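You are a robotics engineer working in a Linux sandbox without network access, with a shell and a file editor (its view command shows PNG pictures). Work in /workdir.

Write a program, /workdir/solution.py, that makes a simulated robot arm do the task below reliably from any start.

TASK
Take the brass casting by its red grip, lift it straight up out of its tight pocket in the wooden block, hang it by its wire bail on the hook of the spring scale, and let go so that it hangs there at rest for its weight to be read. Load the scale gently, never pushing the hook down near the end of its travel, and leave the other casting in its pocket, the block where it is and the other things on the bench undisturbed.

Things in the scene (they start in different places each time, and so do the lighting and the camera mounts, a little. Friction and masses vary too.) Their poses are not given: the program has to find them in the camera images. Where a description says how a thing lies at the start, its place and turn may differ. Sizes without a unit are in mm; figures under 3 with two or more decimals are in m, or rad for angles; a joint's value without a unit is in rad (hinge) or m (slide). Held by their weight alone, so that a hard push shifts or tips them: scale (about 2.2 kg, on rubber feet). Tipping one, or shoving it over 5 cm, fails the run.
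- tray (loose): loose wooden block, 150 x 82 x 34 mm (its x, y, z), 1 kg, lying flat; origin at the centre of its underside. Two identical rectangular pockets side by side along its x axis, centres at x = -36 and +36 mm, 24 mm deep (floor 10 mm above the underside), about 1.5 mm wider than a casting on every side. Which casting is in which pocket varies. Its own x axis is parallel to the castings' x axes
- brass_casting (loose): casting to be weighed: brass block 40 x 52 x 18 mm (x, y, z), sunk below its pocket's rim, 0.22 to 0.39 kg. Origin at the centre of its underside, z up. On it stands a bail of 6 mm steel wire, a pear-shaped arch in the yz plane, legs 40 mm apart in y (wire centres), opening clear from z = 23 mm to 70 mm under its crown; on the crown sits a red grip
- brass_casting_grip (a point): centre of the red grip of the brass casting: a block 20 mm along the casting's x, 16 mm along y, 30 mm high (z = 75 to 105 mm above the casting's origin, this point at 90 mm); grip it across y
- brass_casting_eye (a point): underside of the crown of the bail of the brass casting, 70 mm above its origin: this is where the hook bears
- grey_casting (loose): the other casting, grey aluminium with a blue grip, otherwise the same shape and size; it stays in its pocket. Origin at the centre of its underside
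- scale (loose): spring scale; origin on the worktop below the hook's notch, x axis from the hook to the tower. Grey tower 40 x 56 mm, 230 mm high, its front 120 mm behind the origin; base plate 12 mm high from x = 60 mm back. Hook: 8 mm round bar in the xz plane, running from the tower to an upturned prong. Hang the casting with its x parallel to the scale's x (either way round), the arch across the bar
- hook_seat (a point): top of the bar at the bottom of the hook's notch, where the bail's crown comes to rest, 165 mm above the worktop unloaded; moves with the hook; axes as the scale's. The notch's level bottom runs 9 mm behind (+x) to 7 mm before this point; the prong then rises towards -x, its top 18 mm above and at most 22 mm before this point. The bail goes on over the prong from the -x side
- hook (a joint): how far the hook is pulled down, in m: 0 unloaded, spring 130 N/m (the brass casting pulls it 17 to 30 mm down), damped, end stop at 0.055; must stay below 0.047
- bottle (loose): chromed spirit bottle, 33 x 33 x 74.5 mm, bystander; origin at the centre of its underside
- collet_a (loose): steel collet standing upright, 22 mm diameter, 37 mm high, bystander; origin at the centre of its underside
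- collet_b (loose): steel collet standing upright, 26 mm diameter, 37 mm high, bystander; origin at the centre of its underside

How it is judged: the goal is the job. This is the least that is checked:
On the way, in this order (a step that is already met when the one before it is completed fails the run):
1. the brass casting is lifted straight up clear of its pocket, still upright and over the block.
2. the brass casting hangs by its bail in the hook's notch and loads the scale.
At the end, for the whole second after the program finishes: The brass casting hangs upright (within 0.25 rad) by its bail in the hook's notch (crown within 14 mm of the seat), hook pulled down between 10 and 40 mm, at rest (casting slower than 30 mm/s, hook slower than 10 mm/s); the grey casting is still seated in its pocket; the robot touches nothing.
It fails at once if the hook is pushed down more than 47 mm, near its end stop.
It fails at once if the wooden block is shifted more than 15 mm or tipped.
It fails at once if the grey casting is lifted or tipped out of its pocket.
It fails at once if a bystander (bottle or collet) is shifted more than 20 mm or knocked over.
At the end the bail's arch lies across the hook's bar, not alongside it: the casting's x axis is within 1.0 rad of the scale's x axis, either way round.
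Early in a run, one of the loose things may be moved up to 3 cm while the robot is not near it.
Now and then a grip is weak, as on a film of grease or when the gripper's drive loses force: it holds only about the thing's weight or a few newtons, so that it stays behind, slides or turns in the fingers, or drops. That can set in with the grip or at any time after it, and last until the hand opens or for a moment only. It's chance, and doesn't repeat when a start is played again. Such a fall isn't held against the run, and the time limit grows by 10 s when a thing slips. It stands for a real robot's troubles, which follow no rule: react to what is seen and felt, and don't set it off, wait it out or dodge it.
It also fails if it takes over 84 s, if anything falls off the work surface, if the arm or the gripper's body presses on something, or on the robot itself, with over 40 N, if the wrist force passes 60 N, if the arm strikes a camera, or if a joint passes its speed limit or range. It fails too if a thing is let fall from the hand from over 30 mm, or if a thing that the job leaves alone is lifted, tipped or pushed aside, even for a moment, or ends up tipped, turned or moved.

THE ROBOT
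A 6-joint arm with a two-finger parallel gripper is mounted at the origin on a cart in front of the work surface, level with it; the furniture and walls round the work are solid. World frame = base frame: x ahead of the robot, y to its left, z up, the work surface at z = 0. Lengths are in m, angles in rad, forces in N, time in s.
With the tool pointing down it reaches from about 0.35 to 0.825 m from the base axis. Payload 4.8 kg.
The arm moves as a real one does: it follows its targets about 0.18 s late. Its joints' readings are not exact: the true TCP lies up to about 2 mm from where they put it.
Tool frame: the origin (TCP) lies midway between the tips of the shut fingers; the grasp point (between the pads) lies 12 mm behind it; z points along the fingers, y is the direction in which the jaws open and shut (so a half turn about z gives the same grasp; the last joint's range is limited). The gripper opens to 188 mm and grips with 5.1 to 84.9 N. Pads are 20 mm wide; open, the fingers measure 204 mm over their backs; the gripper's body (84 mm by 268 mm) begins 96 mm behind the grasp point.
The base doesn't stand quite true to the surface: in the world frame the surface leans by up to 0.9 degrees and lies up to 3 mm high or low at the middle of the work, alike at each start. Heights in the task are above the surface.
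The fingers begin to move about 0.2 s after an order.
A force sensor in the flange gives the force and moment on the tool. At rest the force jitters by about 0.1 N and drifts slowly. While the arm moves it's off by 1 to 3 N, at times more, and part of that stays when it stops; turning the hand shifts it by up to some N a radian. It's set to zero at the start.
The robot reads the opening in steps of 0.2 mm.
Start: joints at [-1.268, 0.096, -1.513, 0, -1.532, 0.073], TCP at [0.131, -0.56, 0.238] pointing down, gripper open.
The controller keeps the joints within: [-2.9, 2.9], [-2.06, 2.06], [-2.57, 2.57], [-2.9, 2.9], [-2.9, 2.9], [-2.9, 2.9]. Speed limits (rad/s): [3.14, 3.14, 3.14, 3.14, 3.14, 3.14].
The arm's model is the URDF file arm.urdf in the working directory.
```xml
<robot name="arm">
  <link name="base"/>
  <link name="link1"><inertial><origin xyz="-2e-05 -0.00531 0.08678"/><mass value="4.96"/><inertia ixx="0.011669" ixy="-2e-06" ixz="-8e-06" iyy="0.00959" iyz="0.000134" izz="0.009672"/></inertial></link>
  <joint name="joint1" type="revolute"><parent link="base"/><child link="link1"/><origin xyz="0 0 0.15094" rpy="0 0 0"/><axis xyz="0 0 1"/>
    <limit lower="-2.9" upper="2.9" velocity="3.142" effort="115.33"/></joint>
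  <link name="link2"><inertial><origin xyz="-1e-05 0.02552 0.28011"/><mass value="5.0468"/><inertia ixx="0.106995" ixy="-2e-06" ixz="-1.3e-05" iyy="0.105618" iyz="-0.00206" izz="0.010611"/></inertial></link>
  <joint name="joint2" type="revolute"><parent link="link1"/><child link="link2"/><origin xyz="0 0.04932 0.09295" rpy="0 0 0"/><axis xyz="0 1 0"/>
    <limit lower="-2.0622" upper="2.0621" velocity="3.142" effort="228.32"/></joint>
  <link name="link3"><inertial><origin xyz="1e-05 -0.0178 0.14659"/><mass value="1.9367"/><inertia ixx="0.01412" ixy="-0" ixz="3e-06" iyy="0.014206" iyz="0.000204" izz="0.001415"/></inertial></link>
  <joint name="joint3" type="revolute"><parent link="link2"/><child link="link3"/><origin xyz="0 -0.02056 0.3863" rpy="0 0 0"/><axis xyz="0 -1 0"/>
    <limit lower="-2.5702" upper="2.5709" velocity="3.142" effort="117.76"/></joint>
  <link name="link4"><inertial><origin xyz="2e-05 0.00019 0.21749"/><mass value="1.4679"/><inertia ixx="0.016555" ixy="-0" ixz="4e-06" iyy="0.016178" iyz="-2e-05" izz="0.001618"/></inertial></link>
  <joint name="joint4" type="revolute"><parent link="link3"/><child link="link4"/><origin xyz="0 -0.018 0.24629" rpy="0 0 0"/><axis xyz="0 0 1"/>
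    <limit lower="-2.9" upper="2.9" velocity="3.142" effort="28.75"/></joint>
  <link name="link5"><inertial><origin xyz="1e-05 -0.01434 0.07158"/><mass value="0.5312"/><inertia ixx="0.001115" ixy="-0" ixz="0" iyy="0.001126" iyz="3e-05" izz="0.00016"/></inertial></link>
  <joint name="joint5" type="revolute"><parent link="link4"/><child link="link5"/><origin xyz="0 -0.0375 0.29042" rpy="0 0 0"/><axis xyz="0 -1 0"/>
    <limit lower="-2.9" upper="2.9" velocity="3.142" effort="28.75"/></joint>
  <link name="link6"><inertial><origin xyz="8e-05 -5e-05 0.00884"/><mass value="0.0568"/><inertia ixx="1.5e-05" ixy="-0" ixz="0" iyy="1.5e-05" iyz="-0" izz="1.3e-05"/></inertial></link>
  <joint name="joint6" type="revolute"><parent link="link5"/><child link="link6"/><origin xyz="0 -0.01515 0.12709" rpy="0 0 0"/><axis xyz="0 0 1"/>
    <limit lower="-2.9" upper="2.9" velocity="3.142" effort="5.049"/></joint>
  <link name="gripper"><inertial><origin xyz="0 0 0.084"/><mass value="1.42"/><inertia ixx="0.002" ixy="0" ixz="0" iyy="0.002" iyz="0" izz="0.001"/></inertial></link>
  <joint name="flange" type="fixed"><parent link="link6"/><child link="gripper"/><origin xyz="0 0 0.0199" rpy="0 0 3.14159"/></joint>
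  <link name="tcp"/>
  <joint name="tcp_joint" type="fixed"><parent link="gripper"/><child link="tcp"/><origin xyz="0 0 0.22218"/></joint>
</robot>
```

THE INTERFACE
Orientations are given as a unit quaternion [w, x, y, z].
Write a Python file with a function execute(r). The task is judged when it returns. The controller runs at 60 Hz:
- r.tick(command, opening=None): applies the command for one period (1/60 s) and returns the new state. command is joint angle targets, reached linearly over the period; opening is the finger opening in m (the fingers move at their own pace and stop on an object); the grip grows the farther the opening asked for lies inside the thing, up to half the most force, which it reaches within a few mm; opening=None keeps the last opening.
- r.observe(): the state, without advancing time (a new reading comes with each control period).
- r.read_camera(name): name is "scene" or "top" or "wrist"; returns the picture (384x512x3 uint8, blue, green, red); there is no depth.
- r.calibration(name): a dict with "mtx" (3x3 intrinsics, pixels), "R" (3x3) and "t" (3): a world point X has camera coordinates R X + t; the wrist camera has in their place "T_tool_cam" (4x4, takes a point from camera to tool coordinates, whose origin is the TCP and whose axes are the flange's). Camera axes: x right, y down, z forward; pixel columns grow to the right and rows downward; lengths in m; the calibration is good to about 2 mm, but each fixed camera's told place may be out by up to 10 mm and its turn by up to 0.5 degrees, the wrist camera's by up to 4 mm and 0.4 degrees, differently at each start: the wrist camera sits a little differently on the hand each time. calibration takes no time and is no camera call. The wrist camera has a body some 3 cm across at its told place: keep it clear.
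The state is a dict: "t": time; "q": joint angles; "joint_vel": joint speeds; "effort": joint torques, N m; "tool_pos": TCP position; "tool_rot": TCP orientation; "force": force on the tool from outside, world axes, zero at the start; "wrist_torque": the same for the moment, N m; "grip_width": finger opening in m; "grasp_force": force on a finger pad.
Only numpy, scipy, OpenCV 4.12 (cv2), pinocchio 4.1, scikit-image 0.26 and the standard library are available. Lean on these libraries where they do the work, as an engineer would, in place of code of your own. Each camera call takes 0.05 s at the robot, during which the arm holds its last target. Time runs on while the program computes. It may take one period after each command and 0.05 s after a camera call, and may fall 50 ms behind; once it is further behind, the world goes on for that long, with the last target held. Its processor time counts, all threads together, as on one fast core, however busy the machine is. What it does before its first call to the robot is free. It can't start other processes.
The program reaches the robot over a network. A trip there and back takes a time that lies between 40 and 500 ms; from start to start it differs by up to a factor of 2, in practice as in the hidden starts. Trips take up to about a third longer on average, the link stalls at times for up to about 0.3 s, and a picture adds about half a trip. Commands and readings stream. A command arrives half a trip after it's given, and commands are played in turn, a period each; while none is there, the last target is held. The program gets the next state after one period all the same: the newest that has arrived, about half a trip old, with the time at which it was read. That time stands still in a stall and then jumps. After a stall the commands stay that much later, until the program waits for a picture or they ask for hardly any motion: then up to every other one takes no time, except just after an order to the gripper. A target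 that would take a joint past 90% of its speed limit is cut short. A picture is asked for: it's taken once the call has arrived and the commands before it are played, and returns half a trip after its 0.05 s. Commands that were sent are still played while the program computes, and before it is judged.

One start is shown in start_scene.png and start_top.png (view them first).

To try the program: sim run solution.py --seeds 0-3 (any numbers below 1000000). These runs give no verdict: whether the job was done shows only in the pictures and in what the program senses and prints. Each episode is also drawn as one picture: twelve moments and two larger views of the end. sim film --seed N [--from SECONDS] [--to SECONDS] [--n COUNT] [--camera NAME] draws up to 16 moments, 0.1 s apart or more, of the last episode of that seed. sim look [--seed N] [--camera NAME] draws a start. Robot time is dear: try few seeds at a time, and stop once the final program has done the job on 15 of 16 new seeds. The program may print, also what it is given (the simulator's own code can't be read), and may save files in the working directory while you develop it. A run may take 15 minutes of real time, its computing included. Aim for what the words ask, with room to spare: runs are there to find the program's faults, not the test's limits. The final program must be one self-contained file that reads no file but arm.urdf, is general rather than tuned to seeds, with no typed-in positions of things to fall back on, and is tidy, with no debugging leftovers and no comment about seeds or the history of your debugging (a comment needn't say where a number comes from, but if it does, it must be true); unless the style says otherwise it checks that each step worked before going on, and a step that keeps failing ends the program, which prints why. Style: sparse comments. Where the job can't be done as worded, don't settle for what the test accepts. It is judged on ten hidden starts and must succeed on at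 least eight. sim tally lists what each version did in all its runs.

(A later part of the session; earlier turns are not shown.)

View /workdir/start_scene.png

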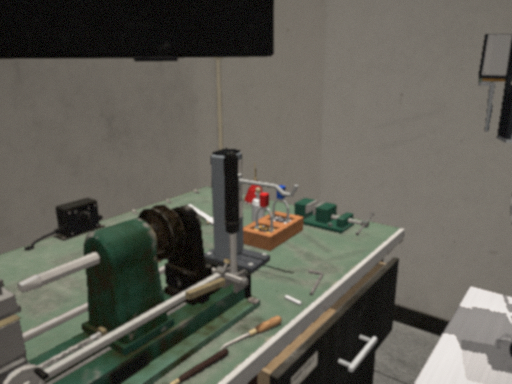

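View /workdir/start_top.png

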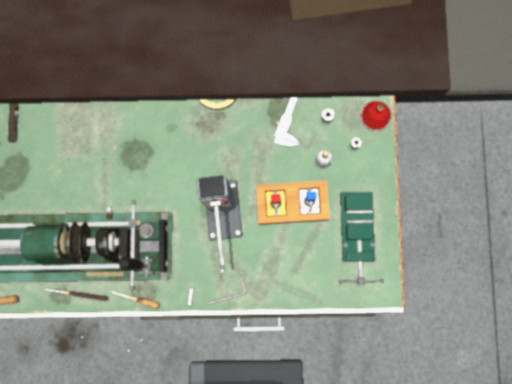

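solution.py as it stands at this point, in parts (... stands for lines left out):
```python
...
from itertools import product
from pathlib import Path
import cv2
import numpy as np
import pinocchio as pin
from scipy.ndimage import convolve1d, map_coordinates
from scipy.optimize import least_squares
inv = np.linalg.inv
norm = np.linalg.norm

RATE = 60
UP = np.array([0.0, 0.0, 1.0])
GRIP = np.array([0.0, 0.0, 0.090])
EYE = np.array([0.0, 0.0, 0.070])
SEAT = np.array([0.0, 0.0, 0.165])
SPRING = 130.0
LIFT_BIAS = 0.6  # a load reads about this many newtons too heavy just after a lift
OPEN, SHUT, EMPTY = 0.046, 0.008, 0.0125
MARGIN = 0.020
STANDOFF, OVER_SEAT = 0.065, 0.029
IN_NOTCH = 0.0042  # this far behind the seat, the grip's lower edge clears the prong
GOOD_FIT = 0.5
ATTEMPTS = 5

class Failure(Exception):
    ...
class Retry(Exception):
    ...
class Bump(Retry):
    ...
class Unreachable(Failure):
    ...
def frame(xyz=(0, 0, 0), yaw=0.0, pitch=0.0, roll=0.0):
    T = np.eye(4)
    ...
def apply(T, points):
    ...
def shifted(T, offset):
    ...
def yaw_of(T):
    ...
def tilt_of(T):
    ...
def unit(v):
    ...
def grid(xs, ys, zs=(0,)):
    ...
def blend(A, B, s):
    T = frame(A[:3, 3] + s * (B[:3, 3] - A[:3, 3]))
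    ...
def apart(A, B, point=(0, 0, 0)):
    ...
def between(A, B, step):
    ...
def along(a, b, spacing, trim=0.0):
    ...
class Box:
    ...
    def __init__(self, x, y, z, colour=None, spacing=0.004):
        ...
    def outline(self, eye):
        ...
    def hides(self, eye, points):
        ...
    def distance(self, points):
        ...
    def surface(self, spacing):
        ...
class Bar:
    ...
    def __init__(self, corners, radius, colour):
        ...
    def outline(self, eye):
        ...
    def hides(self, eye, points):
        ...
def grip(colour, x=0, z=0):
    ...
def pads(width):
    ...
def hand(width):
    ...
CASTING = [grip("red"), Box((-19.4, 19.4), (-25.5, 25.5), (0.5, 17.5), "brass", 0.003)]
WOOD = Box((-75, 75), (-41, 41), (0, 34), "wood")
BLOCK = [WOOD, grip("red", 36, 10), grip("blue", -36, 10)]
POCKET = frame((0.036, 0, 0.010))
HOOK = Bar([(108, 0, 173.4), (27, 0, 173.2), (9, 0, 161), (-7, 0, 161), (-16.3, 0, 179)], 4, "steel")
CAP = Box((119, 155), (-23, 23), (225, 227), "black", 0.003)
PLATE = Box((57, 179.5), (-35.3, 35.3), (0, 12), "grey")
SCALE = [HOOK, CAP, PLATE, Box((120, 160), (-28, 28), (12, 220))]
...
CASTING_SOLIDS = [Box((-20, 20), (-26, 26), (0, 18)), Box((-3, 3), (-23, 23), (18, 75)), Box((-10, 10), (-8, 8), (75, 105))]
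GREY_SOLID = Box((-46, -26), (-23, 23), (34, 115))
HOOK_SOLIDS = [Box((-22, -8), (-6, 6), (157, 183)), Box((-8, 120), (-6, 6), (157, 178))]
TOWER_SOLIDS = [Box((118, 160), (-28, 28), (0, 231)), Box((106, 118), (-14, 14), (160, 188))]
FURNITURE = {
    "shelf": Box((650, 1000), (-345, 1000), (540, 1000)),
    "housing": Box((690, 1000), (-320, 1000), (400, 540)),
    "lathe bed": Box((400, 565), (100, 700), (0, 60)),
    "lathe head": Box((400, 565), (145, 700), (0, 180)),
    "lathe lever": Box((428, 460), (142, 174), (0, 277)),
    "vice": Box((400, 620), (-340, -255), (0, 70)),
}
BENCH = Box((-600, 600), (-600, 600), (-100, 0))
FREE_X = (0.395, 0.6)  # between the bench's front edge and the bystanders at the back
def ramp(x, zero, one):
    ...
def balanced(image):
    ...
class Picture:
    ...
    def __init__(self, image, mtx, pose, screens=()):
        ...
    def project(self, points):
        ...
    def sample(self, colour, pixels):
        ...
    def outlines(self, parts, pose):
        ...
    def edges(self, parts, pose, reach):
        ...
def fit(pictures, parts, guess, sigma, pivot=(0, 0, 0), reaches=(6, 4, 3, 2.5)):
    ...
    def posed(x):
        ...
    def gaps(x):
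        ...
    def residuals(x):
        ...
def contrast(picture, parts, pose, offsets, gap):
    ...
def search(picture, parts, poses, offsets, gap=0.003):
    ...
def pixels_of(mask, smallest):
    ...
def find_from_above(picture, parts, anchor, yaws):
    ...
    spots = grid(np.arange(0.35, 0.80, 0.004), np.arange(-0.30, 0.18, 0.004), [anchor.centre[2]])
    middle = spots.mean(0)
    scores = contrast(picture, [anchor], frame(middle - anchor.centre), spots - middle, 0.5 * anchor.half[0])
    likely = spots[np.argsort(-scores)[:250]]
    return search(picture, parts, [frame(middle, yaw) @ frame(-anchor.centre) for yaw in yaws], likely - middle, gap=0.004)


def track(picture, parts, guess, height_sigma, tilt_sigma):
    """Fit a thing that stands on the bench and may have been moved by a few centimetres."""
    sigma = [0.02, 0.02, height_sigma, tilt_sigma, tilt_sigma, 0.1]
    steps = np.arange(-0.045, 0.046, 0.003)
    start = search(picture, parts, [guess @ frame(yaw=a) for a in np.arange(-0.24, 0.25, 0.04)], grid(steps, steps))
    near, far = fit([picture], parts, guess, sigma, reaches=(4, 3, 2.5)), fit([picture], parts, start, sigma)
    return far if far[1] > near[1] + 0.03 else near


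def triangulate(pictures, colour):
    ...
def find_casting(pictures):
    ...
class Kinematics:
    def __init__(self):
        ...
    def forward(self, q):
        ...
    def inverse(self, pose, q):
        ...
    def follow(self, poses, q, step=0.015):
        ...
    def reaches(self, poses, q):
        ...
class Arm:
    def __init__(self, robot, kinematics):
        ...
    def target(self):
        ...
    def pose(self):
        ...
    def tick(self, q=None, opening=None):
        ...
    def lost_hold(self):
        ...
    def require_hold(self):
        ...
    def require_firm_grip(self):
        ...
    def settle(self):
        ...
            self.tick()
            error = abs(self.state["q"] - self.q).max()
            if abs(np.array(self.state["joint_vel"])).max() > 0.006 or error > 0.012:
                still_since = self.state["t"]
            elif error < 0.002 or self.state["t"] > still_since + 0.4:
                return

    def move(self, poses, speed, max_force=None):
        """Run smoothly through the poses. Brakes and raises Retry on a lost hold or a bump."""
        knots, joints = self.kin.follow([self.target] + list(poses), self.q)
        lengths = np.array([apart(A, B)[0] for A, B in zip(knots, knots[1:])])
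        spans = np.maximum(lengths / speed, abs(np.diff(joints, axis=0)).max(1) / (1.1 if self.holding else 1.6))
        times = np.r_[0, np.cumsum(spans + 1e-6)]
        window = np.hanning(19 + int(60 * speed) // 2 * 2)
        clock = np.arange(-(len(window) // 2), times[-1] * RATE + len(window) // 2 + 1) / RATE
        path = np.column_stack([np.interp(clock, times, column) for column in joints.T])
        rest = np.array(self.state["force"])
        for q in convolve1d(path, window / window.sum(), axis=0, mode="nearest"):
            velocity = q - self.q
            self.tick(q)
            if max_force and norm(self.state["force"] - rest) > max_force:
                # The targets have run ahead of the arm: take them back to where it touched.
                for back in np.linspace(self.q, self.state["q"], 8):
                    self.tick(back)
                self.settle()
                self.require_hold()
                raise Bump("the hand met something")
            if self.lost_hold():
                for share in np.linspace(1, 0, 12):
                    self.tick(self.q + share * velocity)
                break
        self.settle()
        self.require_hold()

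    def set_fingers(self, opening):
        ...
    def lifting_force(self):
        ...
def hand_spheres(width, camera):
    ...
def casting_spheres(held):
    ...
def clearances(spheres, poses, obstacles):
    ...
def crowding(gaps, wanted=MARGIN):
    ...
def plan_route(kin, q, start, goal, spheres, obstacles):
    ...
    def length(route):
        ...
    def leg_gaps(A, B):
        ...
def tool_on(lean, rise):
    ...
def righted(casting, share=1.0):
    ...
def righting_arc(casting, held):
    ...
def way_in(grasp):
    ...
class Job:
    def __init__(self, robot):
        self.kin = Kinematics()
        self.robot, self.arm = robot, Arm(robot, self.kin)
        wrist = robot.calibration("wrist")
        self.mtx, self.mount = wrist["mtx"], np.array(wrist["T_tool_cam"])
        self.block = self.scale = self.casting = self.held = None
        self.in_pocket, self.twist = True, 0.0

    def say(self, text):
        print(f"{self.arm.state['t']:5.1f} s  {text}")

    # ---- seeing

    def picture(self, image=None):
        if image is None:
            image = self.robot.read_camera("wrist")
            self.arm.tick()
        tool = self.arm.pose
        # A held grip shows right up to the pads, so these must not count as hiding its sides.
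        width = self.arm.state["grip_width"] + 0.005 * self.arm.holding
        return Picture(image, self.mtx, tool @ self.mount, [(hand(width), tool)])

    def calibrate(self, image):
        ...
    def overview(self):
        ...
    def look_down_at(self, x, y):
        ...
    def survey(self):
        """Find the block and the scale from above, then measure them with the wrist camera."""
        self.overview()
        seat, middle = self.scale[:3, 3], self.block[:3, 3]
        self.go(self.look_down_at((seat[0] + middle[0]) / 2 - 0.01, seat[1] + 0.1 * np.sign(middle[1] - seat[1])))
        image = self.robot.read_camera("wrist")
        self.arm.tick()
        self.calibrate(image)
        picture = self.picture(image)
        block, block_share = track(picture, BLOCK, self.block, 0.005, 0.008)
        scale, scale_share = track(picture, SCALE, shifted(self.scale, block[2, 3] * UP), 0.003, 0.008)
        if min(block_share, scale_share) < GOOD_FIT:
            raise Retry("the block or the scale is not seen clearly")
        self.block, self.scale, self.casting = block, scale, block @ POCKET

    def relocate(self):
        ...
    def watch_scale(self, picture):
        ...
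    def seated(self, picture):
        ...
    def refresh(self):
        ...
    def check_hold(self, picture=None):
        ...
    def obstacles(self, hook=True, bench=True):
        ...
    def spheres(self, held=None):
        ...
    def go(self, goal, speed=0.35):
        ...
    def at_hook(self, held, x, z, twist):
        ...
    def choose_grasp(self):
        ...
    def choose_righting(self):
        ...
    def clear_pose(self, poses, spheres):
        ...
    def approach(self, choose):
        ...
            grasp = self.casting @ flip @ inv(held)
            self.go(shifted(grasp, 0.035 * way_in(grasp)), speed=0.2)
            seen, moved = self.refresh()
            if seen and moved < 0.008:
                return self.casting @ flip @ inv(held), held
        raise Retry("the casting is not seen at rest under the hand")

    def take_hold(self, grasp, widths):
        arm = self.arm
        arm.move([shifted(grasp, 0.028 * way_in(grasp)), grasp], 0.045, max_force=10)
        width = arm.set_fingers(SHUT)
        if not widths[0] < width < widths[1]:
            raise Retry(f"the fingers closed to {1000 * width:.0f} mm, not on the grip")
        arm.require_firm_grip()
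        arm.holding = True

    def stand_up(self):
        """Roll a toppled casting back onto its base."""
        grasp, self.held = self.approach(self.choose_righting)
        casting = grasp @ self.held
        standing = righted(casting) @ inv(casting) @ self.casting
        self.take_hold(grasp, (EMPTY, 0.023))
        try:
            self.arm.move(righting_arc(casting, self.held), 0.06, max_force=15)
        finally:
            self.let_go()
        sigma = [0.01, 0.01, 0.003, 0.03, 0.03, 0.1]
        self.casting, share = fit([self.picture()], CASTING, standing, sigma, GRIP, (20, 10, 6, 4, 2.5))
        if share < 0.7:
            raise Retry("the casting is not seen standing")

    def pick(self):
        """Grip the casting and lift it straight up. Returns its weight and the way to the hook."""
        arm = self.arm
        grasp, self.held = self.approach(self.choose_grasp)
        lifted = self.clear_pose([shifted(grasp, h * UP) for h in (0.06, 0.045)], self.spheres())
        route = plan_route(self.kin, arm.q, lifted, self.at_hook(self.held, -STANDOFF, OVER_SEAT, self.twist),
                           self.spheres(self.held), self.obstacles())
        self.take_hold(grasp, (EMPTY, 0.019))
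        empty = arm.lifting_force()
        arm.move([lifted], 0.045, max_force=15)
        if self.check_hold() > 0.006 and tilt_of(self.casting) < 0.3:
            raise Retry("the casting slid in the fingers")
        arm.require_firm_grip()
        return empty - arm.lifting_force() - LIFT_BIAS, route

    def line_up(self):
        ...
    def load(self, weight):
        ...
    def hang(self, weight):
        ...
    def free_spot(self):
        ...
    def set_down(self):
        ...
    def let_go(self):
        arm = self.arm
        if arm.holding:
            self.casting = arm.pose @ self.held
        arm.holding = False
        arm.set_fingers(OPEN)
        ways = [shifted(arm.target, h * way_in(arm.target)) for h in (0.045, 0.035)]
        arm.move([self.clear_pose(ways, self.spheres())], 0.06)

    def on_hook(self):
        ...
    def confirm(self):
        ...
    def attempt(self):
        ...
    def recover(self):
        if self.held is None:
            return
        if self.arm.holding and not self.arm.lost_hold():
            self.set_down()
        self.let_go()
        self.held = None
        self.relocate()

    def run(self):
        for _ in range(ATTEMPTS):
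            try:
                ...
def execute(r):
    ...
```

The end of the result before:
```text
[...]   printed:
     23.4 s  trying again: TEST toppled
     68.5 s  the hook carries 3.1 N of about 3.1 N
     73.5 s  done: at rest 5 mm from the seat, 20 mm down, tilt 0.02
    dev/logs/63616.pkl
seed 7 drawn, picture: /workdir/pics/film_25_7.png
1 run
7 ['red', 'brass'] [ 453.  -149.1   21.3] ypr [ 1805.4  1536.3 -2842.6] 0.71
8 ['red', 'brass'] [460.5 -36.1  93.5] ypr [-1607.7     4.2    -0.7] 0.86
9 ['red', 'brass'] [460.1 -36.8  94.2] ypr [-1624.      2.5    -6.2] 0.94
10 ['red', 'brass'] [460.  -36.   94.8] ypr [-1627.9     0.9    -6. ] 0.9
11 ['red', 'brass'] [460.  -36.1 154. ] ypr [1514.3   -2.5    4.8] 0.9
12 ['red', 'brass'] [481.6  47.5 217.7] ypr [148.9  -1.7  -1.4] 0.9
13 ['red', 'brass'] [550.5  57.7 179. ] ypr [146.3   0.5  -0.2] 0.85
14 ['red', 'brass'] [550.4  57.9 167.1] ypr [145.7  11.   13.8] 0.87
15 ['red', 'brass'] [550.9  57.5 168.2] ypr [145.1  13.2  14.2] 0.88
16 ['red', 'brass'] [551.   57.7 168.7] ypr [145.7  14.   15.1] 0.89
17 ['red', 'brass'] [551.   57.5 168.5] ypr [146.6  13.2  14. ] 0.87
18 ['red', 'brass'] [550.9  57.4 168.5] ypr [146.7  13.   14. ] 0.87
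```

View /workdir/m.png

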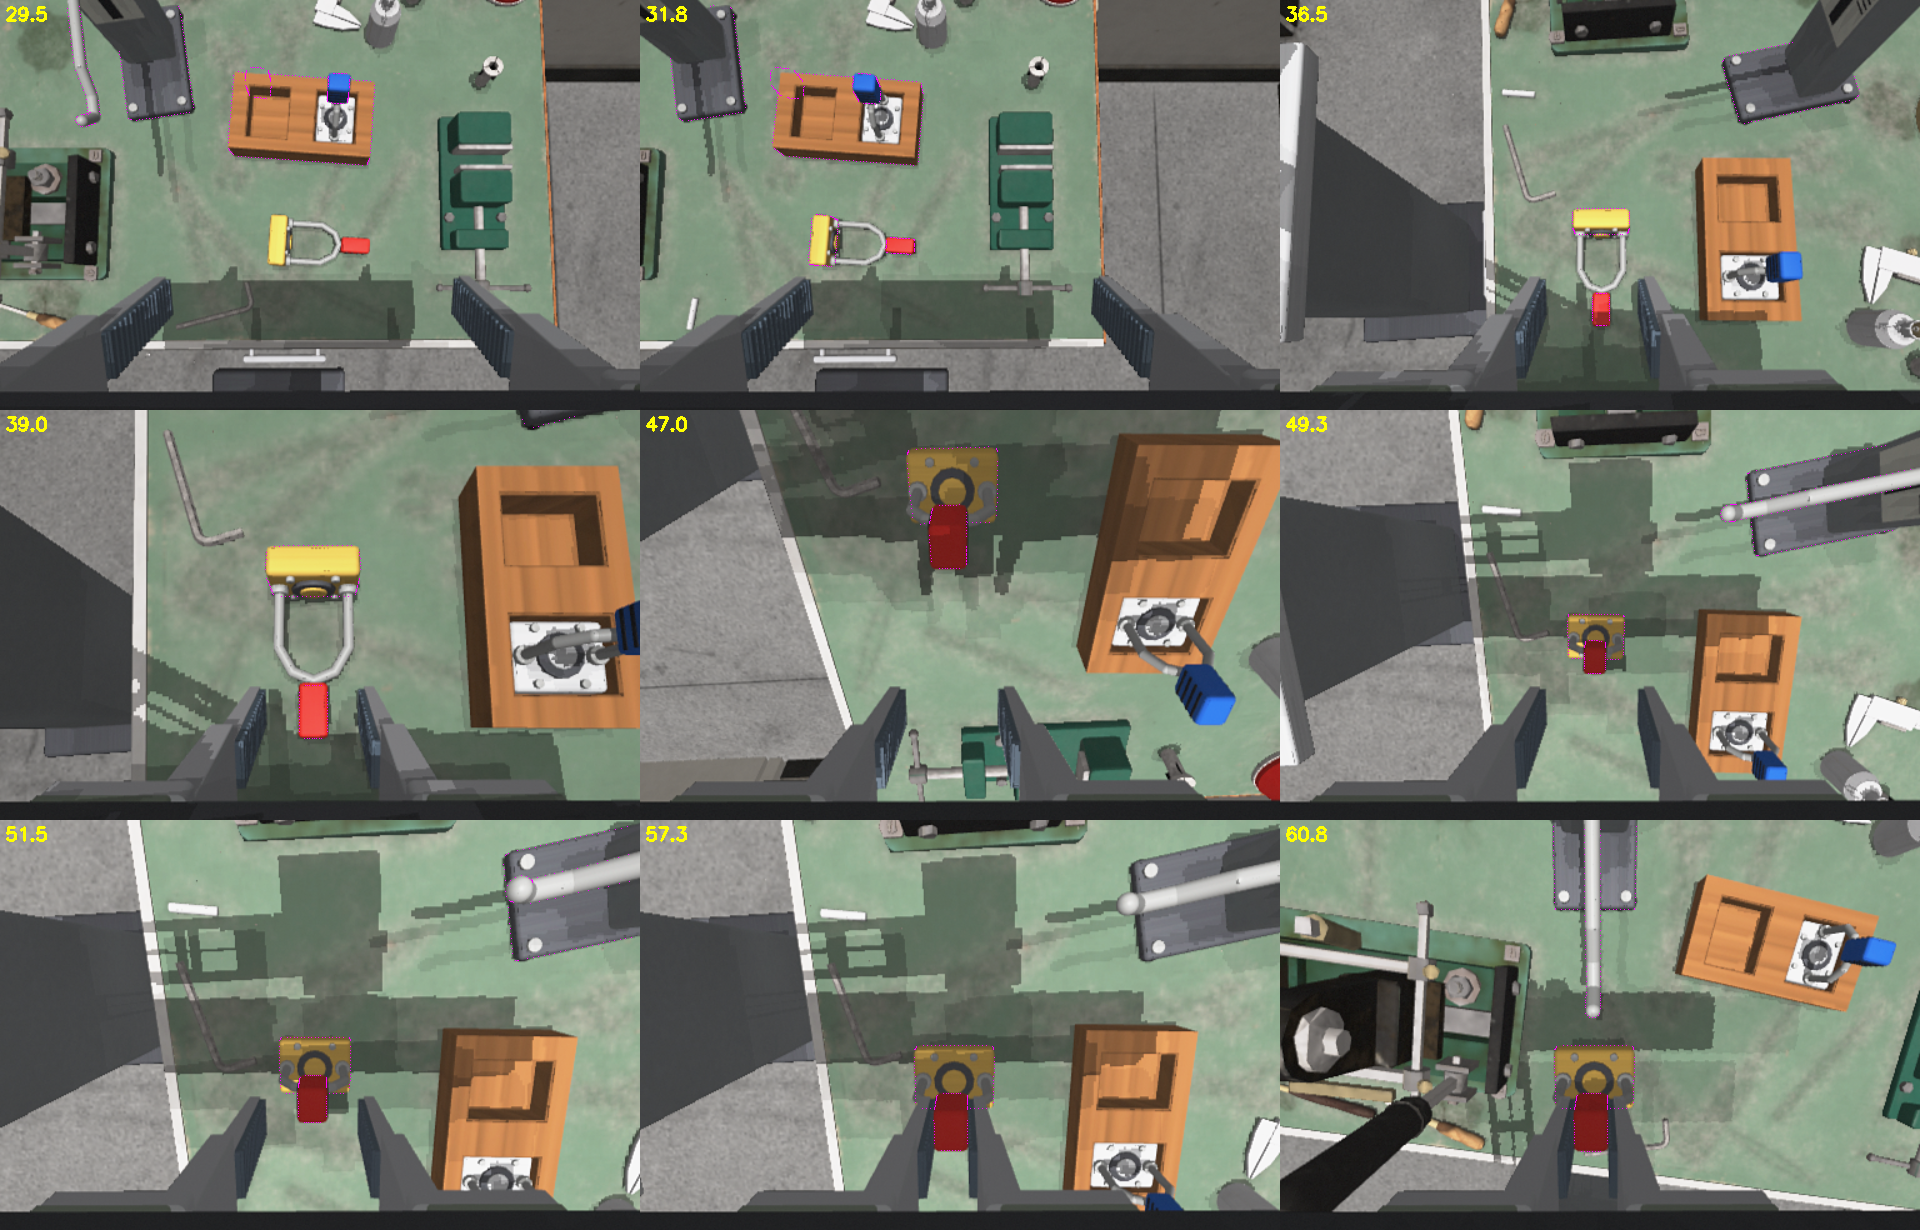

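```bash
cd /workdir; python3 - <<'E'
v=open('solution.py').read()
def rep(a,b):
    global v
    assert v.count(a)==1,a
    v=v.replace(a,b)
rep('''    def take_hold(self, grasp, widths):
        arm = self.arm
        arm.move([shifted(grasp, 0.028 * way_in(grasp)), grasp], 0.045, max_force=10)
        width = arm.set_fingers(SHUT)
        if not widths[0] < width < widths[1]:''','''    def take_hold(self, grasp, widest):
        """Go down over the grip and close on it. Returns the vertical force on the still empty hand."""
        arm = self.arm
        arm.move([shifted(grasp, 0.028 * way_in(grasp)), grasp], 0.045, max_force=10)
        empty = arm.lifting_force()
        width = arm.set_fingers(SHUT)
        if not EMPTY < width < widest:''')
rep("        arm.holding = True\n","        arm.holding = True\n        return empty\n")
rep("self.take_hold(grasp, (EMPTY, 0.023))","self.take_hold(grasp, widest=0.023)")
rep("        self.take_hold(grasp, (EMPTY, 0.019))\n        empty = arm.lifting_force()\n","        empty = self.take_hold(grasp, widest=0.019)\n")
rep('''        if arm.holding:
            self.casting = arm.pose @ self.held
        arm.holding = False
        arm.set_fingers(OPEN)
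        ways = [shifted(arm.target, h * way_in(arm.target)) for h in (0.045, 0.035)]
''','''        rises = (0.015, 0.002) if arm.lost_hold() else (0.045, 0.035)
        if arm.holding:
            self.casting = arm.pose @ self.held
        arm.holding, self.held = False, None
        arm.set_fingers(OPEN)
        ways = [shifted(arm.target, rise * way_in(arm.target)) for rise in rises]
''')
rep('''        if self.held is None:
            return
        if self.arm.holding and not self.arm.lost_hold():
            self.set_down()
        self.let_go()
        self.held = None
        self.relocate()
''','''        if self.arm.holding and not self.arm.lost_hold():
            self.set_down()
        if self.held is not None:
            self.let_go()
        if self.casting is None:
            self.go(self.home)
        else:
            self.relocate()
''')
rep("        self.in_pocket, self.twist = True, 0.0\n","        self.home, self.in_pocket, self.twist = self.arm.target, True, 0.0\n")
rep('''        rest = np.array(self.state["force"])
''','''        rest = np.array(self.state["force"])
        limit = max_force + FORCE_PER_TURN * apart(knots[0], knots[-1])[1]
''')
rep("max_force=None):","max_force=20):")
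rep('if max_force and norm(self.state["force"] - rest) > max_force:','if norm(self.state["force"] - rest) > limit:')
rep("SPRING = 130.0\n","SPRING = 130.0\nFORCE_PER_TURN = 9.0  # how far the force reading may wander per radian that the hand turns\n")
rep("def track(picture, parts, guess, height_sigma, tilt_sigma):","def track(picture, parts, guess, height_sigma, tilt_sigma, reach=0.042):")
rep("steps = np.arange(-0.045, 0.046, 0.003)","steps = np.arange(-reach, reach + 0.001, 0.003)")
rep("self.block, 0.005, 0.008)","self.block, 0.005, 0.008, reach=0.06)");rep("UP), 0.003, 0.008)","UP), 0.003, 0.008, reach=0.06)")
rep('''        image = self.robot.read_camera("wrist")
        self.arm.tick()
        self.calibrate(image)''','''        image = self.snap()
        self.calibrate(image)''')
rep('''    def picture(self, image=None):
        if image is None:
            image = self.robot.read_camera("wrist")
            self.arm.tick()
''','''    def snap(self):
        image = self.robot.read_camera("wrist")
        self.arm.tick()
        return image

    def picture(self, image=None):
        image = self.snap() if image is None else image
''')
open('solution.py','w').write(v)
E
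for k in 2 3 4 5 6 7; do OMP_NUM_THREADS=1 python3 dev/plan.py $k | grep -E "cannot|no clear| -?[0-7] [|\[]"; done; cat solution.py
```

```text
"""Lift the brass casting out of its pocket and hang it on the spring scale."""
from itertools import product
from pathlib import Path

import cv2
import numpy as np
import pinocchio as pin
from scipy.ndimage import convolve1d, map_coordinates
from scipy.optimize import least_squares

inv = np.linalg.inv
norm = np.linalg.norm

RATE = 60
UP = np.array([0.0, 0.0, 1.0])
GRIP = np.array([0.0, 0.0, 0.090])
EYE = np.array([0.0, 0.0, 0.070])
SEAT = np.array([0.0, 0.0, 0.165])
SPRING = 130.0
FORCE_PER_TURN = 9.0  # how far the force reading may wander per radian that the hand turns
LIFT_BIAS = 0.6  # a load reads about this many newtons too heavy just after a lift
OPEN, SHUT, EMPTY = 0.046, 0.008, 0.0125
MARGIN = 0.020
STANDOFF, OVER_SEAT = 0.065, 0.029
IN_NOTCH = 0.0042  # this far behind the seat, the grip's lower edge clears the prong
GOOD_FIT = 0.5
ATTEMPTS = 5


class Failure(Exception):
    """The job cannot go on."""


class Retry(Exception):
    """This attempt did not work, but another may."""


class Bump(Retry):
    """The hand or the casting did not meet what was expected."""


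class Unreachable(Failure):
    """No arm pose or path will do."""


# ---------------------------------------------------------------- geometry


def frame(xyz=(0, 0, 0), yaw=0.0, pitch=0.0, roll=0.0):
    T = np.eye(4)
    T[:3, :3] = pin.rpy.rpyToMatrix(float(roll), float(pitch), float(yaw))
    T[:3, 3] = xyz
    return T


def apply(T, points):
    return np.asarray(points) @ T[:3, :3].T + T[:3, 3]


def shifted(T, offset):
    return frame(offset) @ T


def yaw_of(T):
    return np.arctan2(-T[0, 1], T[1, 1])


def tilt_of(T):
    return np.arccos(np.clip(T[2, 2], -1, 1))


def unit(v):
    return v / norm(v, axis=-1, keepdims=True)


def grid(xs, ys, zs=(0,)):
    return np.array(list(product(xs, ys, zs)), float)


def blend(A, B, s):
    T = frame(A[:3, 3] + s * (B[:3, 3] - A[:3, 3]))
    T[:3, :3] = A[:3, :3] @ pin.exp3(s * pin.log3(A[:3, :3].T @ B[:3, :3]))
    return T


def apart(A, B, point=(0, 0, 0)):
    """Distance at a point of the body, and angle, between two of its poses."""
    return norm(apply(A, point) - apply(B, point)), norm(pin.log3(A[:3, :3].T @ B[:3, :3]))


def between(A, B, step):
    """Poses at short steps after A, up to B."""
    length, angle = apart(A, B)
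    n = int(max(length, 0.13 * angle) / step) + 1
    return [blend(A, B, k / n) for k in range(1, n + 1)]


def along(a, b, spacing, trim=0.0):
    length = norm(b - a)
    n = max(2, round(length / spacing))
    return a + np.outer(trim + (np.arange(n) + 0.5) / n * (length - 2 * trim), (b - a) / length)


class Box:
    """Axis-aligned box given by its ranges in mm."""

    def __init__(self, x, y, z, colour=None, spacing=0.004):
        self.lo, self.hi = np.sort([x, y, z]).T / 1000
        self.centre, self.half = (self.lo + self.hi) / 2, (self.hi - self.lo) / 2
        self.colour, self.spacing = colour, spacing

    def outline(self, eye):
        """Points on the silhouette seen from eye, with their outward directions."""
        bounds, facing = (self.lo, self.hi), (eye < self.lo, eye > self.hi)
        for k, si, sj in product(range(3), (0, 1), (0, 1)):
            i, j = (k + 1) % 3, (k + 2) % 3
            if facing[si][i] == facing[sj][j] or self.half[k] < 0.003:
                continue
            a, b = self.lo.copy(), self.hi.copy()
            a[i] = b[i] = bounds[si][i]
            a[j] = b[j] = bounds[sj][j]
            out = unit(np.cross(b - a, a - eye))
            points = along(a, b, self.spacing, trim=min(0.003, self.half[k] / 3))
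            yield points, np.tile(out * np.sign(out @ (a - self.centre)), (len(points), 1))

    def hides(self, eye, points):
        rays = points - eye + 1e-12
        near, far = np.sort([(self.lo - eye) / rays, (self.hi - eye) / rays], axis=0)
        enter, leave = near.max(1), far.min(1)
        return (enter < leave) & (leave > 0) & (enter < 1)

    def distance(self, points):
        d = np.array([abs(points[:, k] - self.centre[k]) - self.half[k] for k in range(3)])
        return norm(np.maximum(d, 0), axis=0) + np.minimum(d.max(0), 0)

    def surface(self, spacing):
        axes = [np.linspace(a, b, int(np.ceil((b - a) / spacing)) + 1) for a, b in zip(self.lo, self.hi)]
        points = np.array(list(product(*axes)))
        return points[self.distance(points) > -1e-6]


class Bar:
    """Bent round bar through corners given in mm, with a ball at its far end."""

    def __init__(self, corners, radius, colour):
        self.corners, self.radius, self.colour = np.array(corners) / 1000, radius / 1000, colour

    def outline(self, eye):
        for a, b in zip(self.corners, self.corners[1:]):
            points, out = along(a, b, 0.003, trim=0.001), unit(np.cross(b - a, a - eye))
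            for side in (out, -out):
                yield points + self.radius * side, np.tile(side, (len(points), 1))
        ahead = unit(np.cross(b - eye, out))
        ahead *= np.sign(ahead @ (b - a))
        turn = np.linspace(-1.2, 1.2, 7)
        outs = np.outer(np.cos(turn), ahead) + np.outer(np.sin(turn), out)
        yield b + self.radius * outs, outs

    def hides(self, eye, points):
        rays, axis = unit(points - eye), np.vstack([along(a, b, 0.004) for a, b in zip(self.corners, self.corners[1:])])
        depth = rays @ (axis - eye).T
        miss = ((axis - eye) ** 2).sum(1) - depth ** 2
        return ((miss < (1.5 * self.radius) ** 2) & (depth < norm(points - eye, axis=1)[:, None])).any(1)


# ---------------------------------------------------------------- models, sized as they appear in the pictures

def grip(colour, x=0, z=0):
    return Box((x - 9.25, x + 9.25), (-7.55, 7.55), (z + 76, z + 104), colour, 0.002)


def pads(width):
    w = 500 * width + 0.4
    return [Box((-10, 9.3), (s * w, s * (w + 2)), (-64.3, -0.9), "pad", 0.002) for s in (-1, 1)]


def hand(width):
    w = 500 * width
    fingers = [Box((-x, x), (s * w, s * (w + y)), z) for s in (-1, 1)
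               for x, y, z in ((10, 8, (-66, 0)), (18, 14, (-100, -64)), (18, 42, (-110, -97)))]
    return fingers + [Box((-28, 28), (-134, 134), (-205, -108)), Box((-58, -28), (-18, 18), (-145, -92))]


CASTING = [grip("red"), Box((-19.4, 19.4), (-25.5, 25.5), (0.5, 17.5), "brass", 0.003)]
WOOD = Box((-75, 75), (-41, 41), (0, 34), "wood")
BLOCK = [WOOD, grip("red", 36, 10), grip("blue", -36, 10)]
POCKET = frame((0.036, 0, 0.010))
HOOK = Bar([(108, 0, 173.4), (27, 0, 173.2), (9, 0, 161), (-7, 0, 161), (-16.3, 0, 179)], 4, "steel")
CAP = Box((119, 155), (-23, 23), (225, 227), "black", 0.003)
PLATE = Box((57, 179.5), (-35.3, 35.3), (0, 12), "grey")
SCALE = [HOOK, CAP, PLATE, Box((120, 160), (-28, 28), (12, 220))]

# Solid shapes for keeping clear, each in its owner's frame.
CASTING_SOLIDS = [Box((-20, 20), (-26, 26), (0, 18)), Box((-3, 3), (-23, 23), (18, 75)), Box((-10, 10), (-8, 8), (75, 105))]
GREY_SOLID = Box((-46, -26), (-23, 23), (34, 115))
HOOK_SOLIDS = [Box((-22, -8), (-6, 6), (157, 183)), Box((-8, 120), (-6, 6), (157, 178))]
TOWER_SOLIDS = [Box((118, 160), (-28, 28), (0, 231)), Box((106, 118), (-14, 14), (160, 188))]
FURNITURE = {
    "shelf": Box((650, 1000), (-345, 1000), (540, 1000)),
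    "housing": Box((690, 1000), (-320, 1000), (400, 540)),
    "lathe bed": Box((400, 565), (100, 700), (0, 60)),
    "lathe head": Box((400, 565), (145, 700), (0, 180)),
    "lathe lever": Box((428, 460), (142, 174), (0, 277)),
    "vice": Box((400, 620), (-340, -255), (0, 70)),
}
BENCH = Box((-600, 600), (-600, 600), (-100, 0))
FREE_X = (0.395, 0.6)  # between the bench's front edge and the bystanders at the back


# ---------------------------------------------------------------- vision

def ramp(x, zero, one):
    return np.clip((x - zero) / (one - zero), 0, 1)


def balanced(image):
    """Take the tint of the light out, going by the green of the bench."""
    pixels = image[::4, ::4].reshape(-1, 3)
    ratios = pixels / pixels[:, 1:2]
    green = (abs(ratios[:, [0, 2]].mean(1) - 0.86) < 0.06) & (ratios[:, [0, 2]].max(1) < 0.97)
    if green.mean() < 0.03:
        return image
    return image * (np.array([0.862, 1, 0.858]) / np.median(ratios[green], axis=0)).astype(np.float32)


class Picture:
    """A camera image with its pose and, per material, a map that is 1 on it and 0 off it."""

    def __init__(self, image, mtx, pose, screens=()):
        self.mtx, self.pose, self.screens = np.array(mtx), pose, list(screens)
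        b, g, r = cv2.split(balanced(image.astype(np.float32) + 2))
        total = b + g + r
        light = np.log(total / np.median(total))
        rg, gb, br = (r - g) / (r + g), (g - b) / (g + b), (b - r) / (b + r)
        grey = ramp((2 * g - r - b) / (2 * g + r + b), 0.07, 0.005)
        maps = {
            "red": 1.3 * ramp(rg - 0.7 * gb, 0.06, 0.52),
            "blue": ramp(br, 0.15, 0.45),
            "wood": ramp(rg, -0.05, 0.15),
            "brass": ramp((g - 0.44 * r - 0.56 * b) / total, 0.008, 0.055) * ramp((r - b) / total, 0.03, 0.22),
            "pad": 2 * ramp(br, -0.06, 0.18),
            "grey": grey,
            "black": 1.3 * ramp(light, 0.25, -0.9) * (0.5 + 0.5 * grey),
            "steel": 0.6 * grey + 0.5 * ramp(light, -0.6, 0.4),
        }
        self.maps = {colour: cv2.GaussianBlur(m, (0, 0), 0.6) for colour, m in maps.items()}

    def project(self, points):
        p = apply(inv(self.pose), points) @ self.mtx.T
        return p[..., :2] / p[..., 2:]

    def sample(self, colour, pixels):
        return map_coordinates(self.maps[colour], [pixels[..., 1], pixels[..., 0]], order=1, mode="nearest")

    def outlines(self, parts, pose):
        """Per coloured part: its colour, the visible outline points and their outward directions."""
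        eye = apply(inv(pose), self.pose[:3, 3])
        for part in parts:
            if part.colour is None:
                continue
            points, outs = map(np.vstack, zip(*part.outline(eye)))
            pixels = self.project(apply(pose, points))
            seen = ((pixels > 4) & (pixels < np.array(self.maps["red"].shape[::-1]) - 5)).all(1)
            beside = apply(pose, points + 0.002 * outs)
            for others, where in [(parts, pose)] + self.screens:
                local_eye, local = apply(inv(where), self.pose[:3, 3]), apply(inv(where), beside)
                for other in others:
                    if other is not part:
                        seen &= ~other.hides(local_eye, local)
            if seen.sum() >= 4:
                yield part.colour, points[seen], outs[seen]

    def edges(self, parts, pose, reach):
        """Outline points, their image normals, the image edges found within reach pixels, and the share found."""
        steps = np.arange(-reach, reach + 0.1, 0.25)
        found, total = [np.zeros((0, 7))], 0
        for colour, points, outs in self.outlines(parts, pose):
            normals = unit((outs @ (inv(self.pose) @ pose)[:3, :3].T)[:, :2])
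            lines = self.project(apply(pose, points))[:, None] + steps[:, None] * normals[:, None]
            drop = sum(self.sample(colour, lines - d * normals[:, None]) - self.sample(colour, lines + d * normals[:, None])
                       for d in (0.7, 1.5)) / 2
            best = (drop * (1 - 0.4 * (steps / reach) ** 2)).argmax(1)
            weights = np.maximum(drop - 0.6 * drop[np.arange(len(best)), best, None], 0) * (abs(steps - steps[best, None]) <= 1.5)
            edge = (lines * weights[..., None]).sum(1) / (weights.sum(1)[:, None] + 1e-9)
            good = (drop[np.arange(len(best)), best] > 0.25) & (best > 0) & (best < len(steps) - 1)
            found.append(np.hstack([points, normals, edge])[good])
            total += len(points)
        found = np.vstack(found)
        return found[:, :3], found[:, 3:5], found[:, 5:], total


def fit(pictures, parts, guess, sigma, pivot=(0, 0, 0), reaches=(6, 4, 3, 2.5)):
    """Pull a model onto the image edges. sigma: how far it may move and turn about pivot, in its own axes.

    Returns the pose and the share of the visible outline that lies on an edge."""
    sigma, about = np.array(sigma), frame(pivot)

    def posed(x):
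        T = frame(x[:3] * sigma[:3])
        T[:3, :3] = pin.exp3(x[3:] * sigma[3:])
        return guess @ about @ T @ inv(about)

    def gaps(x):
        T = posed(x)
        return np.concatenate([((p.project(apply(T, points)) - edge) * normals).sum(1)
                               for p, (points, normals, edge, _) in zip(pictures, matches)])

    def residuals(x):
        gap = gaps(x)
        return np.r_[0.5 * np.sign(gap) * reach / 4 * np.sqrt(np.log1p((4 * gap / reach) ** 2)), x]

    x = np.zeros(6)
    for reach in reaches:
        matches = [p.edges(parts, posed(x), reach) for p in pictures]
        x = least_squares(residuals, x, max_nfev=8, xtol=1e-3, ftol=1e-3).x
    return posed(x), (abs(gaps(x)) < 1.2).sum() / max(sum(m[3] for m in matches), 20)


def contrast(picture, parts, pose, offsets, gap):
    """For each offset of the pose, how much more of each part's colour lies inside its outline than outside."""
    score = np.zeros(len(offsets))
    camera = picture.mtx @ inv(picture.pose)[:3]
    shifts = offsets @ camera[:, :3].T
    for colour, points, outs in picture.outlines(parts, pose):
        keep = slice(None, None, max(1, len(points) // 20))
        height, width = picture.maps[colour].shape
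        for side in (-1, 1):
            probes = apply(camera, apply(pose, (points + side * gap * outs)[keep]))
            u, v, w = (probes[:, k] + shifts[:, k, None] for k in range(3))
            rows, columns = (v / w + 0.5).astype(int).clip(0, height - 1), (u / w + 0.5).astype(int).clip(0, width - 1)
            score -= side * picture.maps[colour][rows, columns].mean(1)
    return score


def search(picture, parts, poses, offsets, gap=0.003):
    """The pose, shifted by one of the offsets, at which the model shows most contrast."""
    scores = np.array([contrast(picture, parts, pose, offsets, gap) for pose in poses])
    which, offset = np.unravel_index(scores.argmax(), scores.shape)
    return shifted(poses[which], offsets[offset])


def pixels_of(mask, smallest):
    """Centres of the mask's blobs."""
    _, _, stats, centres = cv2.connectedComponentsWithStats(mask.astype(np.uint8))
    return centres[1:][stats[1:, cv2.CC_STAT_AREA] >= smallest]
< truncated lines 346-741 >
...ock),
                  ([PLATE] + TOWER_SOLIDS + HOOK_SOLIDS * hook, self.scale)]
        return [(box, where) for boxes, where in owners for box in boxes]

    def spheres(self, held=None):
        if held is None:
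            return hand_spheres(self.arm.state["grip_width"], self.mount[:3, 3])
        return np.vstack([hand_spheres(0.016, self.mount[:3, 3]), casting_spheres(held)])

    def go(self, goal, speed=0.35):
        standing = [] if self.casting is None else [(box, self.casting) for box in CASTING_SOLIDS]
        route = plan_route(self.kin, self.arm.q, self.arm.target, goal, self.spheres(), self.obstacles() + standing)
        self.arm.move(route, speed)

    def at_hook(self, held, x, z, twist):
        """Tool pose that holds the casting upright with its crown at x, z from the unloaded seat."""
        crown = apply(self.scale, SEAT + (x, 0, 0)) + z * UP
        return frame(crown, yaw_of(self.scale) + twist) @ frame(-EYE) @ inv(held)

    def choose_grasp(self):
        """Choose the grasp, and the twist at the hook, that leave the hand most room.

        Returns the turn of the casting's frame that goes with the grasp and the casting's pose in the hand."""
        spheres, best, least = self.spheres(), None, np.inf
        leans, twists = (-0.8, -0.6, -0.45, -0.3, -0.15, 0, 0.15, 0.3, 0.45, 0.6, 0.8), (0, -0.22, 0.22, -0.44, 0.44)
        # Leaning back by 0.3 or more, the camera sees little of the held casting.
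        options = sorted((0.3 * abs(lean - 0.05) + 0.2 * (lean > 0.2) + 2 * twist ** 2 + 50 * rise, lean, rise, twist)
                         for lean, rise, twist in product(leans, (0.002, 0.008), twists))
        for (cost, lean, rise, twist), flip in product(options, (frame(), frame(yaw=np.pi))):
            if cost >= least:
                break
            held = inv(tool_on(lean, rise))
            grasp = self.casting @ flip @ inv(held)
            picking = [grasp, shifted(grasp, 0.035 * way_in(grasp)), shifted(grasp, 0.045 * UP)]
            hanging = [self.at_hook(held, x, z, twist) for x, z in ((-STANDOFF, OVER_SEAT), (0, OVER_SEAT), (0, 0), (0, -0.031))]
            turn = apart(grasp, hanging[0])[1]
            if grasp[2, 2] > -0.6 or turn > 2.7:
                continue
            gaps = np.r_[clearances(spheres, picking, self.obstacles()), clearances(spheres, hanging, self.obstacles(hook=False))]
            cost += 0.1 * turn + 2 * crowding(gaps) + 0.005 / max(gaps.min(), 1e-4)
            if gaps.min() > 0 and cost < least and self.kin.reaches([self.arm.target, grasp, hanging[0]], self.arm.q):
                best, least, self.twist = (flip, held), cost, twist
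        if best is None:
            raise Unreachable("the casting lies where the hand cannot grip it")
        return best

    def choose_righting(self):
        """Like choose_grasp, for standing up a casting that lies on one of its sides."""
        spheres, best, least = self.spheres(), None, np.inf
        obstacles = self.obstacles(bench=False)
        for quarter, lean in product(range(4), np.arange(-2.4, 2.41, 0.15)):
            flip, held = frame(yaw=quarter * np.pi / 2), inv(tool_on(lean, 0.002))
            grasp = self.casting @ flip @ inv(held)
            arc = righting_arc(self.casting @ flip, held)
            steepness = -max(grasp[2, 2], arc[-1][2, 2])
            if abs(grasp[2, 1]) > 0.3 or steepness < 0.45:
                continue
            gaps = clearances(spheres, arc + [shifted(grasp, 0.035 * UP), shifted(arc[-1], 0.04 * UP)], obstacles)
            cost = 1 - steepness + 0.1 * apart(grasp, self.arm.target)[1] + 2 * crowding(gaps)
            if gaps.min() > 0.002 and cost < least and self.kin.reaches([self.arm.target, grasp, arc[-1]], self.arm.q):
                best, least = (flip, held), cost
        if best is None:
            raise Unreachable("the casting has fallen over where the hand cannot reach it")
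        return best

    def clear_pose(self, poses, spheres):
        """The first of the poses with room around it, or else the roomiest."""
        return min(poses, key=lambda T: round(crowding(clearances(spheres, [T], self.obstacles())), 2))

    # ---- acting

    def approach(self, choose):
        """Bring the open fingers just over the grip. Returns the grasp that choose() gives, kept up to date."""
        self.arm.set_fingers(OPEN)
        for _ in range(4):
            flip, held = choose()
            grasp = self.casting @ flip @ inv(held)
            high = [shifted(grasp, (-back, 0, 0.2 - grasp[2, 3])) for back in (0, 0.03, 0.06, 0.09, 0.12)]
            self.go(self.clear_pose(high, self.spheres()))
            if self.refresh()[1] > 0.008:
                self.say("something has been moved")
                continue
            grasp = self.casting @ flip @ inv(held)
            self.go(shifted(grasp, 0.035 * way_in(grasp)), speed=0.2)
            seen, moved = self.refresh()
            if seen and moved < 0.008:
                return self.casting @ flip @ inv(held), held
        raise Retry("the casting is not seen at rest under the hand")

    def take_hold(self, grasp, widest):
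        """Go down over the grip and close on it. Returns the vertical force on the still empty hand."""
        arm = self.arm
        arm.move([shifted(grasp, 0.028 * way_in(grasp)), grasp], 0.045, max_force=10)
        empty = arm.lifting_force()
        width = arm.set_fingers(SHUT)
        if not EMPTY < width < widest:
            raise Retry(f"the fingers closed to {1000 * width:.0f} mm, not on the grip")
        arm.require_firm_grip()
        arm.holding = True
        return empty

    def stand_up(self):
        """Roll a toppled casting back onto its base."""
        grasp, self.held = self.approach(self.choose_righting)
        casting = grasp @ self.held
        standing = righted(casting) @ inv(casting) @ self.casting
        self.take_hold(grasp, widest=0.023)
        try:
            self.arm.move(righting_arc(casting, self.held), 0.06, max_force=15)
        finally:
            self.let_go()
        sigma = [0.01, 0.01, 0.003, 0.03, 0.03, 0.1]
        self.casting, share = fit([self.picture()], CASTING, standing, sigma, GRIP, (20, 10, 6, 4, 2.5))
        if share < 0.7:
            raise Retry("the casting is not seen standing")

    def pick(self):
        """Grip the casting and lift it straight up. Returns its weight and the way to the hook."""
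        arm = self.arm
        grasp, self.held = self.approach(self.choose_grasp)
        lifted = self.clear_pose([shifted(grasp, h * UP) for h in (0.06, 0.045)], self.spheres())
        route = plan_route(self.kin, arm.q, lifted, self.at_hook(self.held, -STANDOFF, OVER_SEAT, self.twist),
                           self.spheres(self.held), self.obstacles())
        empty = self.take_hold(grasp, widest=0.019)
        arm.move([lifted], 0.045, max_force=15)
        if self.check_hold() > 0.006 and tilt_of(self.casting) < 0.3:
            raise Retry("the casting slid in the fingers")
        arm.require_firm_grip()
        return empty - arm.lifting_force() - LIFT_BIAS, route

    def line_up(self):
        """Hold the casting before the prong until it sits still in the fingers and the hook has been measured."""
        for _ in range(3):
            picture = self.picture()
            shift = self.check_hold(picture)
            picture.screens.append((CASTING_SOLIDS, self.arm.pose @ self.held))
            scale, share = track(picture, SCALE, self.scale, 0.0015, 0.004)
            moved = apart(scale, self.scale, SEAT)[0]
            if share > GOOD_FIT:
                self.scale = scale
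                if shift < 0.0035 and moved < 0.005:
                    return
            if inv(self.held)[2, 3] > 0.1:
                raise Retry("the fingers hold only the end of the grip")
            self.say(f"correcting: casting shifted {1000 * shift:.0f} mm in the fingers, hook {1000 * moved:.0f} mm")
            self.arm.move([self.at_hook(self.held, -STANDOFF, OVER_SEAT, self.twist)], 0.05, max_force=8)
        raise Retry("the casting or the hook is not seen at rest")

    def load(self, weight):
        """Pass the bail over the prong and lower it until the spring carries the casting."""
        arm = self.arm
        arm.move([self.at_hook(self.held, x, OVER_SEAT, self.twist) for x in (-0.055, IN_NOTCH)], 0.05, max_force=6)
        free = arm.lifting_force()
        # Stop part of the way down, so that an unseen slide cannot take the hook near its end stop.
        arm.move([self.at_hook(self.held, IN_NOTCH, -0.010, self.twist)], 0.03, max_force=8)
        self.check_hold()
        sag = (apply(self.scale, SEAT) - apply(arm.target @ self.held, EYE))[2]
        left = (weight - (arm.lifting_force() - free)) / SPRING
        arm.move([shifted(arm.target, (sag - np.clip(sag + left, 0.014, 0.027)) * UP)], 0.02, max_force=8)
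        carried = arm.lifting_force() - free
        if carried < 0.8:
            raise Bump("the hook does not take the weight")
        self.say(f"the hook carries {carried:.1f} N of about {weight:.1f} N")

    def hang(self, weight):
        arm = self.arm
        for _ in range(3):
            self.line_up()
            try:
                return self.load(weight)
            except Bump as reason:
                self.say(f"backing out: {reason}")
                self.check_hold()
                x = apply(inv(self.scale) @ arm.target @ self.held, EYE)[0]
                arm.move([self.at_hook(self.held, back, OVER_SEAT, self.twist) for back in (x, -STANDOFF)], 0.03, max_force=8)
        raise Retry("the bail does not go onto the hook")

    def free_spot(self):
        """Tool poses over the nearest free spot on the bench, and with the held casting just short of it."""
        start, spheres = self.arm.target, self.spheres(self.held)
        lowest = apply(start, casting_spheres(self.held)[:, :3])[:, 2].min()
        obstacles = self.obstacles(bench=False)
        wanted = np.minimum(clearances(spheres, [start], obstacles) - 0.002, 0.01)
        spots, steps = [], np.arange(-0.125, 0.126, 0.025)
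        for offset in sorted(grid(steps, steps), key=norm):
            over = shifted(start, offset)
            down = shifted(over, (self.block[2, 3] + 0.009 - lowest) * UP)
            if not FREE_X[0] < (over @ self.held)[0, 3] < FREE_X[1]:
                continue
            if (clearances(spheres, between(start, over, 0.02), obstacles) < wanted).any():
                continue
            spots.append((clearances(spheres, between(over, down, 0.025), obstacles).min(), over, down))
            if spots[-1][0] > 0.015:
                break
        gap, over, down = max(spots, key=lambda spot: spot[0], default=(0, None, None))
        if gap < 0.003:
            raise Failure("there is no room to set the casting down")
        return over, down

    def set_down(self):
        """Lower a badly held casting back where it came from, if it is still square over it, or else to the bench."""
        arm = self.arm
        casting = arm.pose @ self.held
        lift = casting[:3, 3] - self.casting[:3, 3]
        if norm(lift[:2]) < 0.002 and max(tilt_of(casting), tilt_of(self.casting)) < 0.05:
            over, down = arm.target, shifted(arm.target, min(0.01 - lift[2], 0) * UP)
        else:
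            over, down = self.free_spot()
        try:
            arm.move([over, shifted(down, min(0.02, over[2, 3] - down[2, 3]) * UP)], 0.07, max_force=8)
            arm.move([down], 0.012, max_force=6)
        except Retry:
            if not arm.lost_hold() and arm.pose[2, 3] - down[2, 3] > 0.022:
                raise Failure("the casting is caught on something") from None

    def let_go(self):
        arm = self.arm
        rises = (0.015, 0.002) if arm.lost_hold() else (0.045, 0.035)
        if arm.holding:
            self.casting = arm.pose @ self.held
        arm.holding, self.held = False, None
        arm.set_fingers(OPEN)
        ways = [shifted(arm.target, rise * way_in(arm.target)) for rise in rises]
        arm.move([self.clear_pose(ways, self.spheres())], 0.06)

    def on_hook(self):
        hung = inv(self.scale) @ self.casting
        x, y, z = apply(hung, EYE) - SEAT
        return np.hypot(x, y) < 0.012 and -0.04 < z < -0.008 and tilt_of(hung) < 0.22 and abs(hung[0, 0]) > 0.65

    def confirm(self):
        """Watch the casting until it hangs at rest."""
        calm = 0
        for _ in range(25):
            before = self.casting
            self.casting, share = fit([self.picture()], CASTING, before, [0.005] * 3 + [0.1] * 3, EYE, (10, 6, 4, 2.5))
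            if share < 0.4:
                raise Retry("the casting is not seen on the hook")
            calm = calm + 1 if max(apart(self.casting, before, point)[0] for point in (GRIP, 0 * GRIP)) < 0.0008 else 0
            if calm == 3:
                if not self.on_hook():
                    raise Failure("the casting does not hang properly in the notch")
                x, y, z = 1000 * (apply(inv(self.scale) @ self.casting, EYE) - SEAT)
                self.say(f"done: at rest {np.hypot(x, y):.0f} mm from the seat, {-z:.0f} mm down, tilt {tilt_of(self.casting):.2f}")
                return
        raise Failure("the casting does not come to rest")

    def attempt(self):
        if self.casting is None:
            self.survey()
        if tilt_of(self.casting) > 0.9:
            self.stand_up()
        if not self.on_hook():
            weight, route = self.pick()
            self.arm.move(route, 0.16, max_force=15)
            self.hang(weight)
            self.let_go()
        self.confirm()

    def recover(self):
        if self.arm.holding and not self.arm.lost_hold():
            self.set_down()
        if self.held is not None:
            self.let_go()
        if self.casting is None:
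            self.go(self.home)
        else:
            self.relocate()

    def run(self):
        for _ in range(ATTEMPTS):
            try:
                return self.attempt()
            except Retry as reason:
                self.say(f"trying again: {reason}")
                self.recover()
        raise Failure(f"no success in {ATTEMPTS} attempts")


def execute(r):
    try:
        Job(r).run()
    except (Failure, Retry) as reason:
        print(f"stopped: {reason}")
Traceback (most recent call last):
  File "/workdir/dev/plan.py", line 20, in <module>
    flip,held,tw=j.choose_grasp();T.append(time.time())
    ^^^^^^^^^^^^
ValueError: not enough values to unpack (expected 3, got 2)
Traceback (most recent call last):
  File "/workdir/dev/plan.py", line 20, in <module>
    flip,held,tw=j.choose_grasp();T.append(time.time())
    ^^^^^^^^^^^^
ValueError: not enough values to unpack (expected 3, got 2)
Traceback (most recent call last):
  File "/workdir/dev/plan.py", line 20, in <module>
    flip,held,tw=j.choose_grasp();T.append(time.time())
    ^^^^^^^^^^^^
ValueError: not enough values to unpack (expected 3, got 2)
Traceback (most recent call last):
  File "/workdir/dev/plan.py", line 20, in <module>
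    flip,held,tw=j.choose_grasp();T.append(time.time())
    ^^^^^^^^^^^^
ValueError: not enough values to unpack (expected 3, got 2)
Traceback (most recent call last):
  File "/workdir/dev/plan.py", line 20, in <module>
    flip,held,tw=j.choose_grasp();T.append(time.time())
    ^^^^^^^^^^^^
ValueError: not enough values to unpack (expected 3, got 2)
Traceback (most recent call last):
  File "/workdir/dev/plan.py", line 20, in <module>
    flip,held,tw=j.choose_grasp();T.append(time.time())
    ^^^^^^^^^^^^
ValueError: not enough values to unpack (expected 3, got 2)
```

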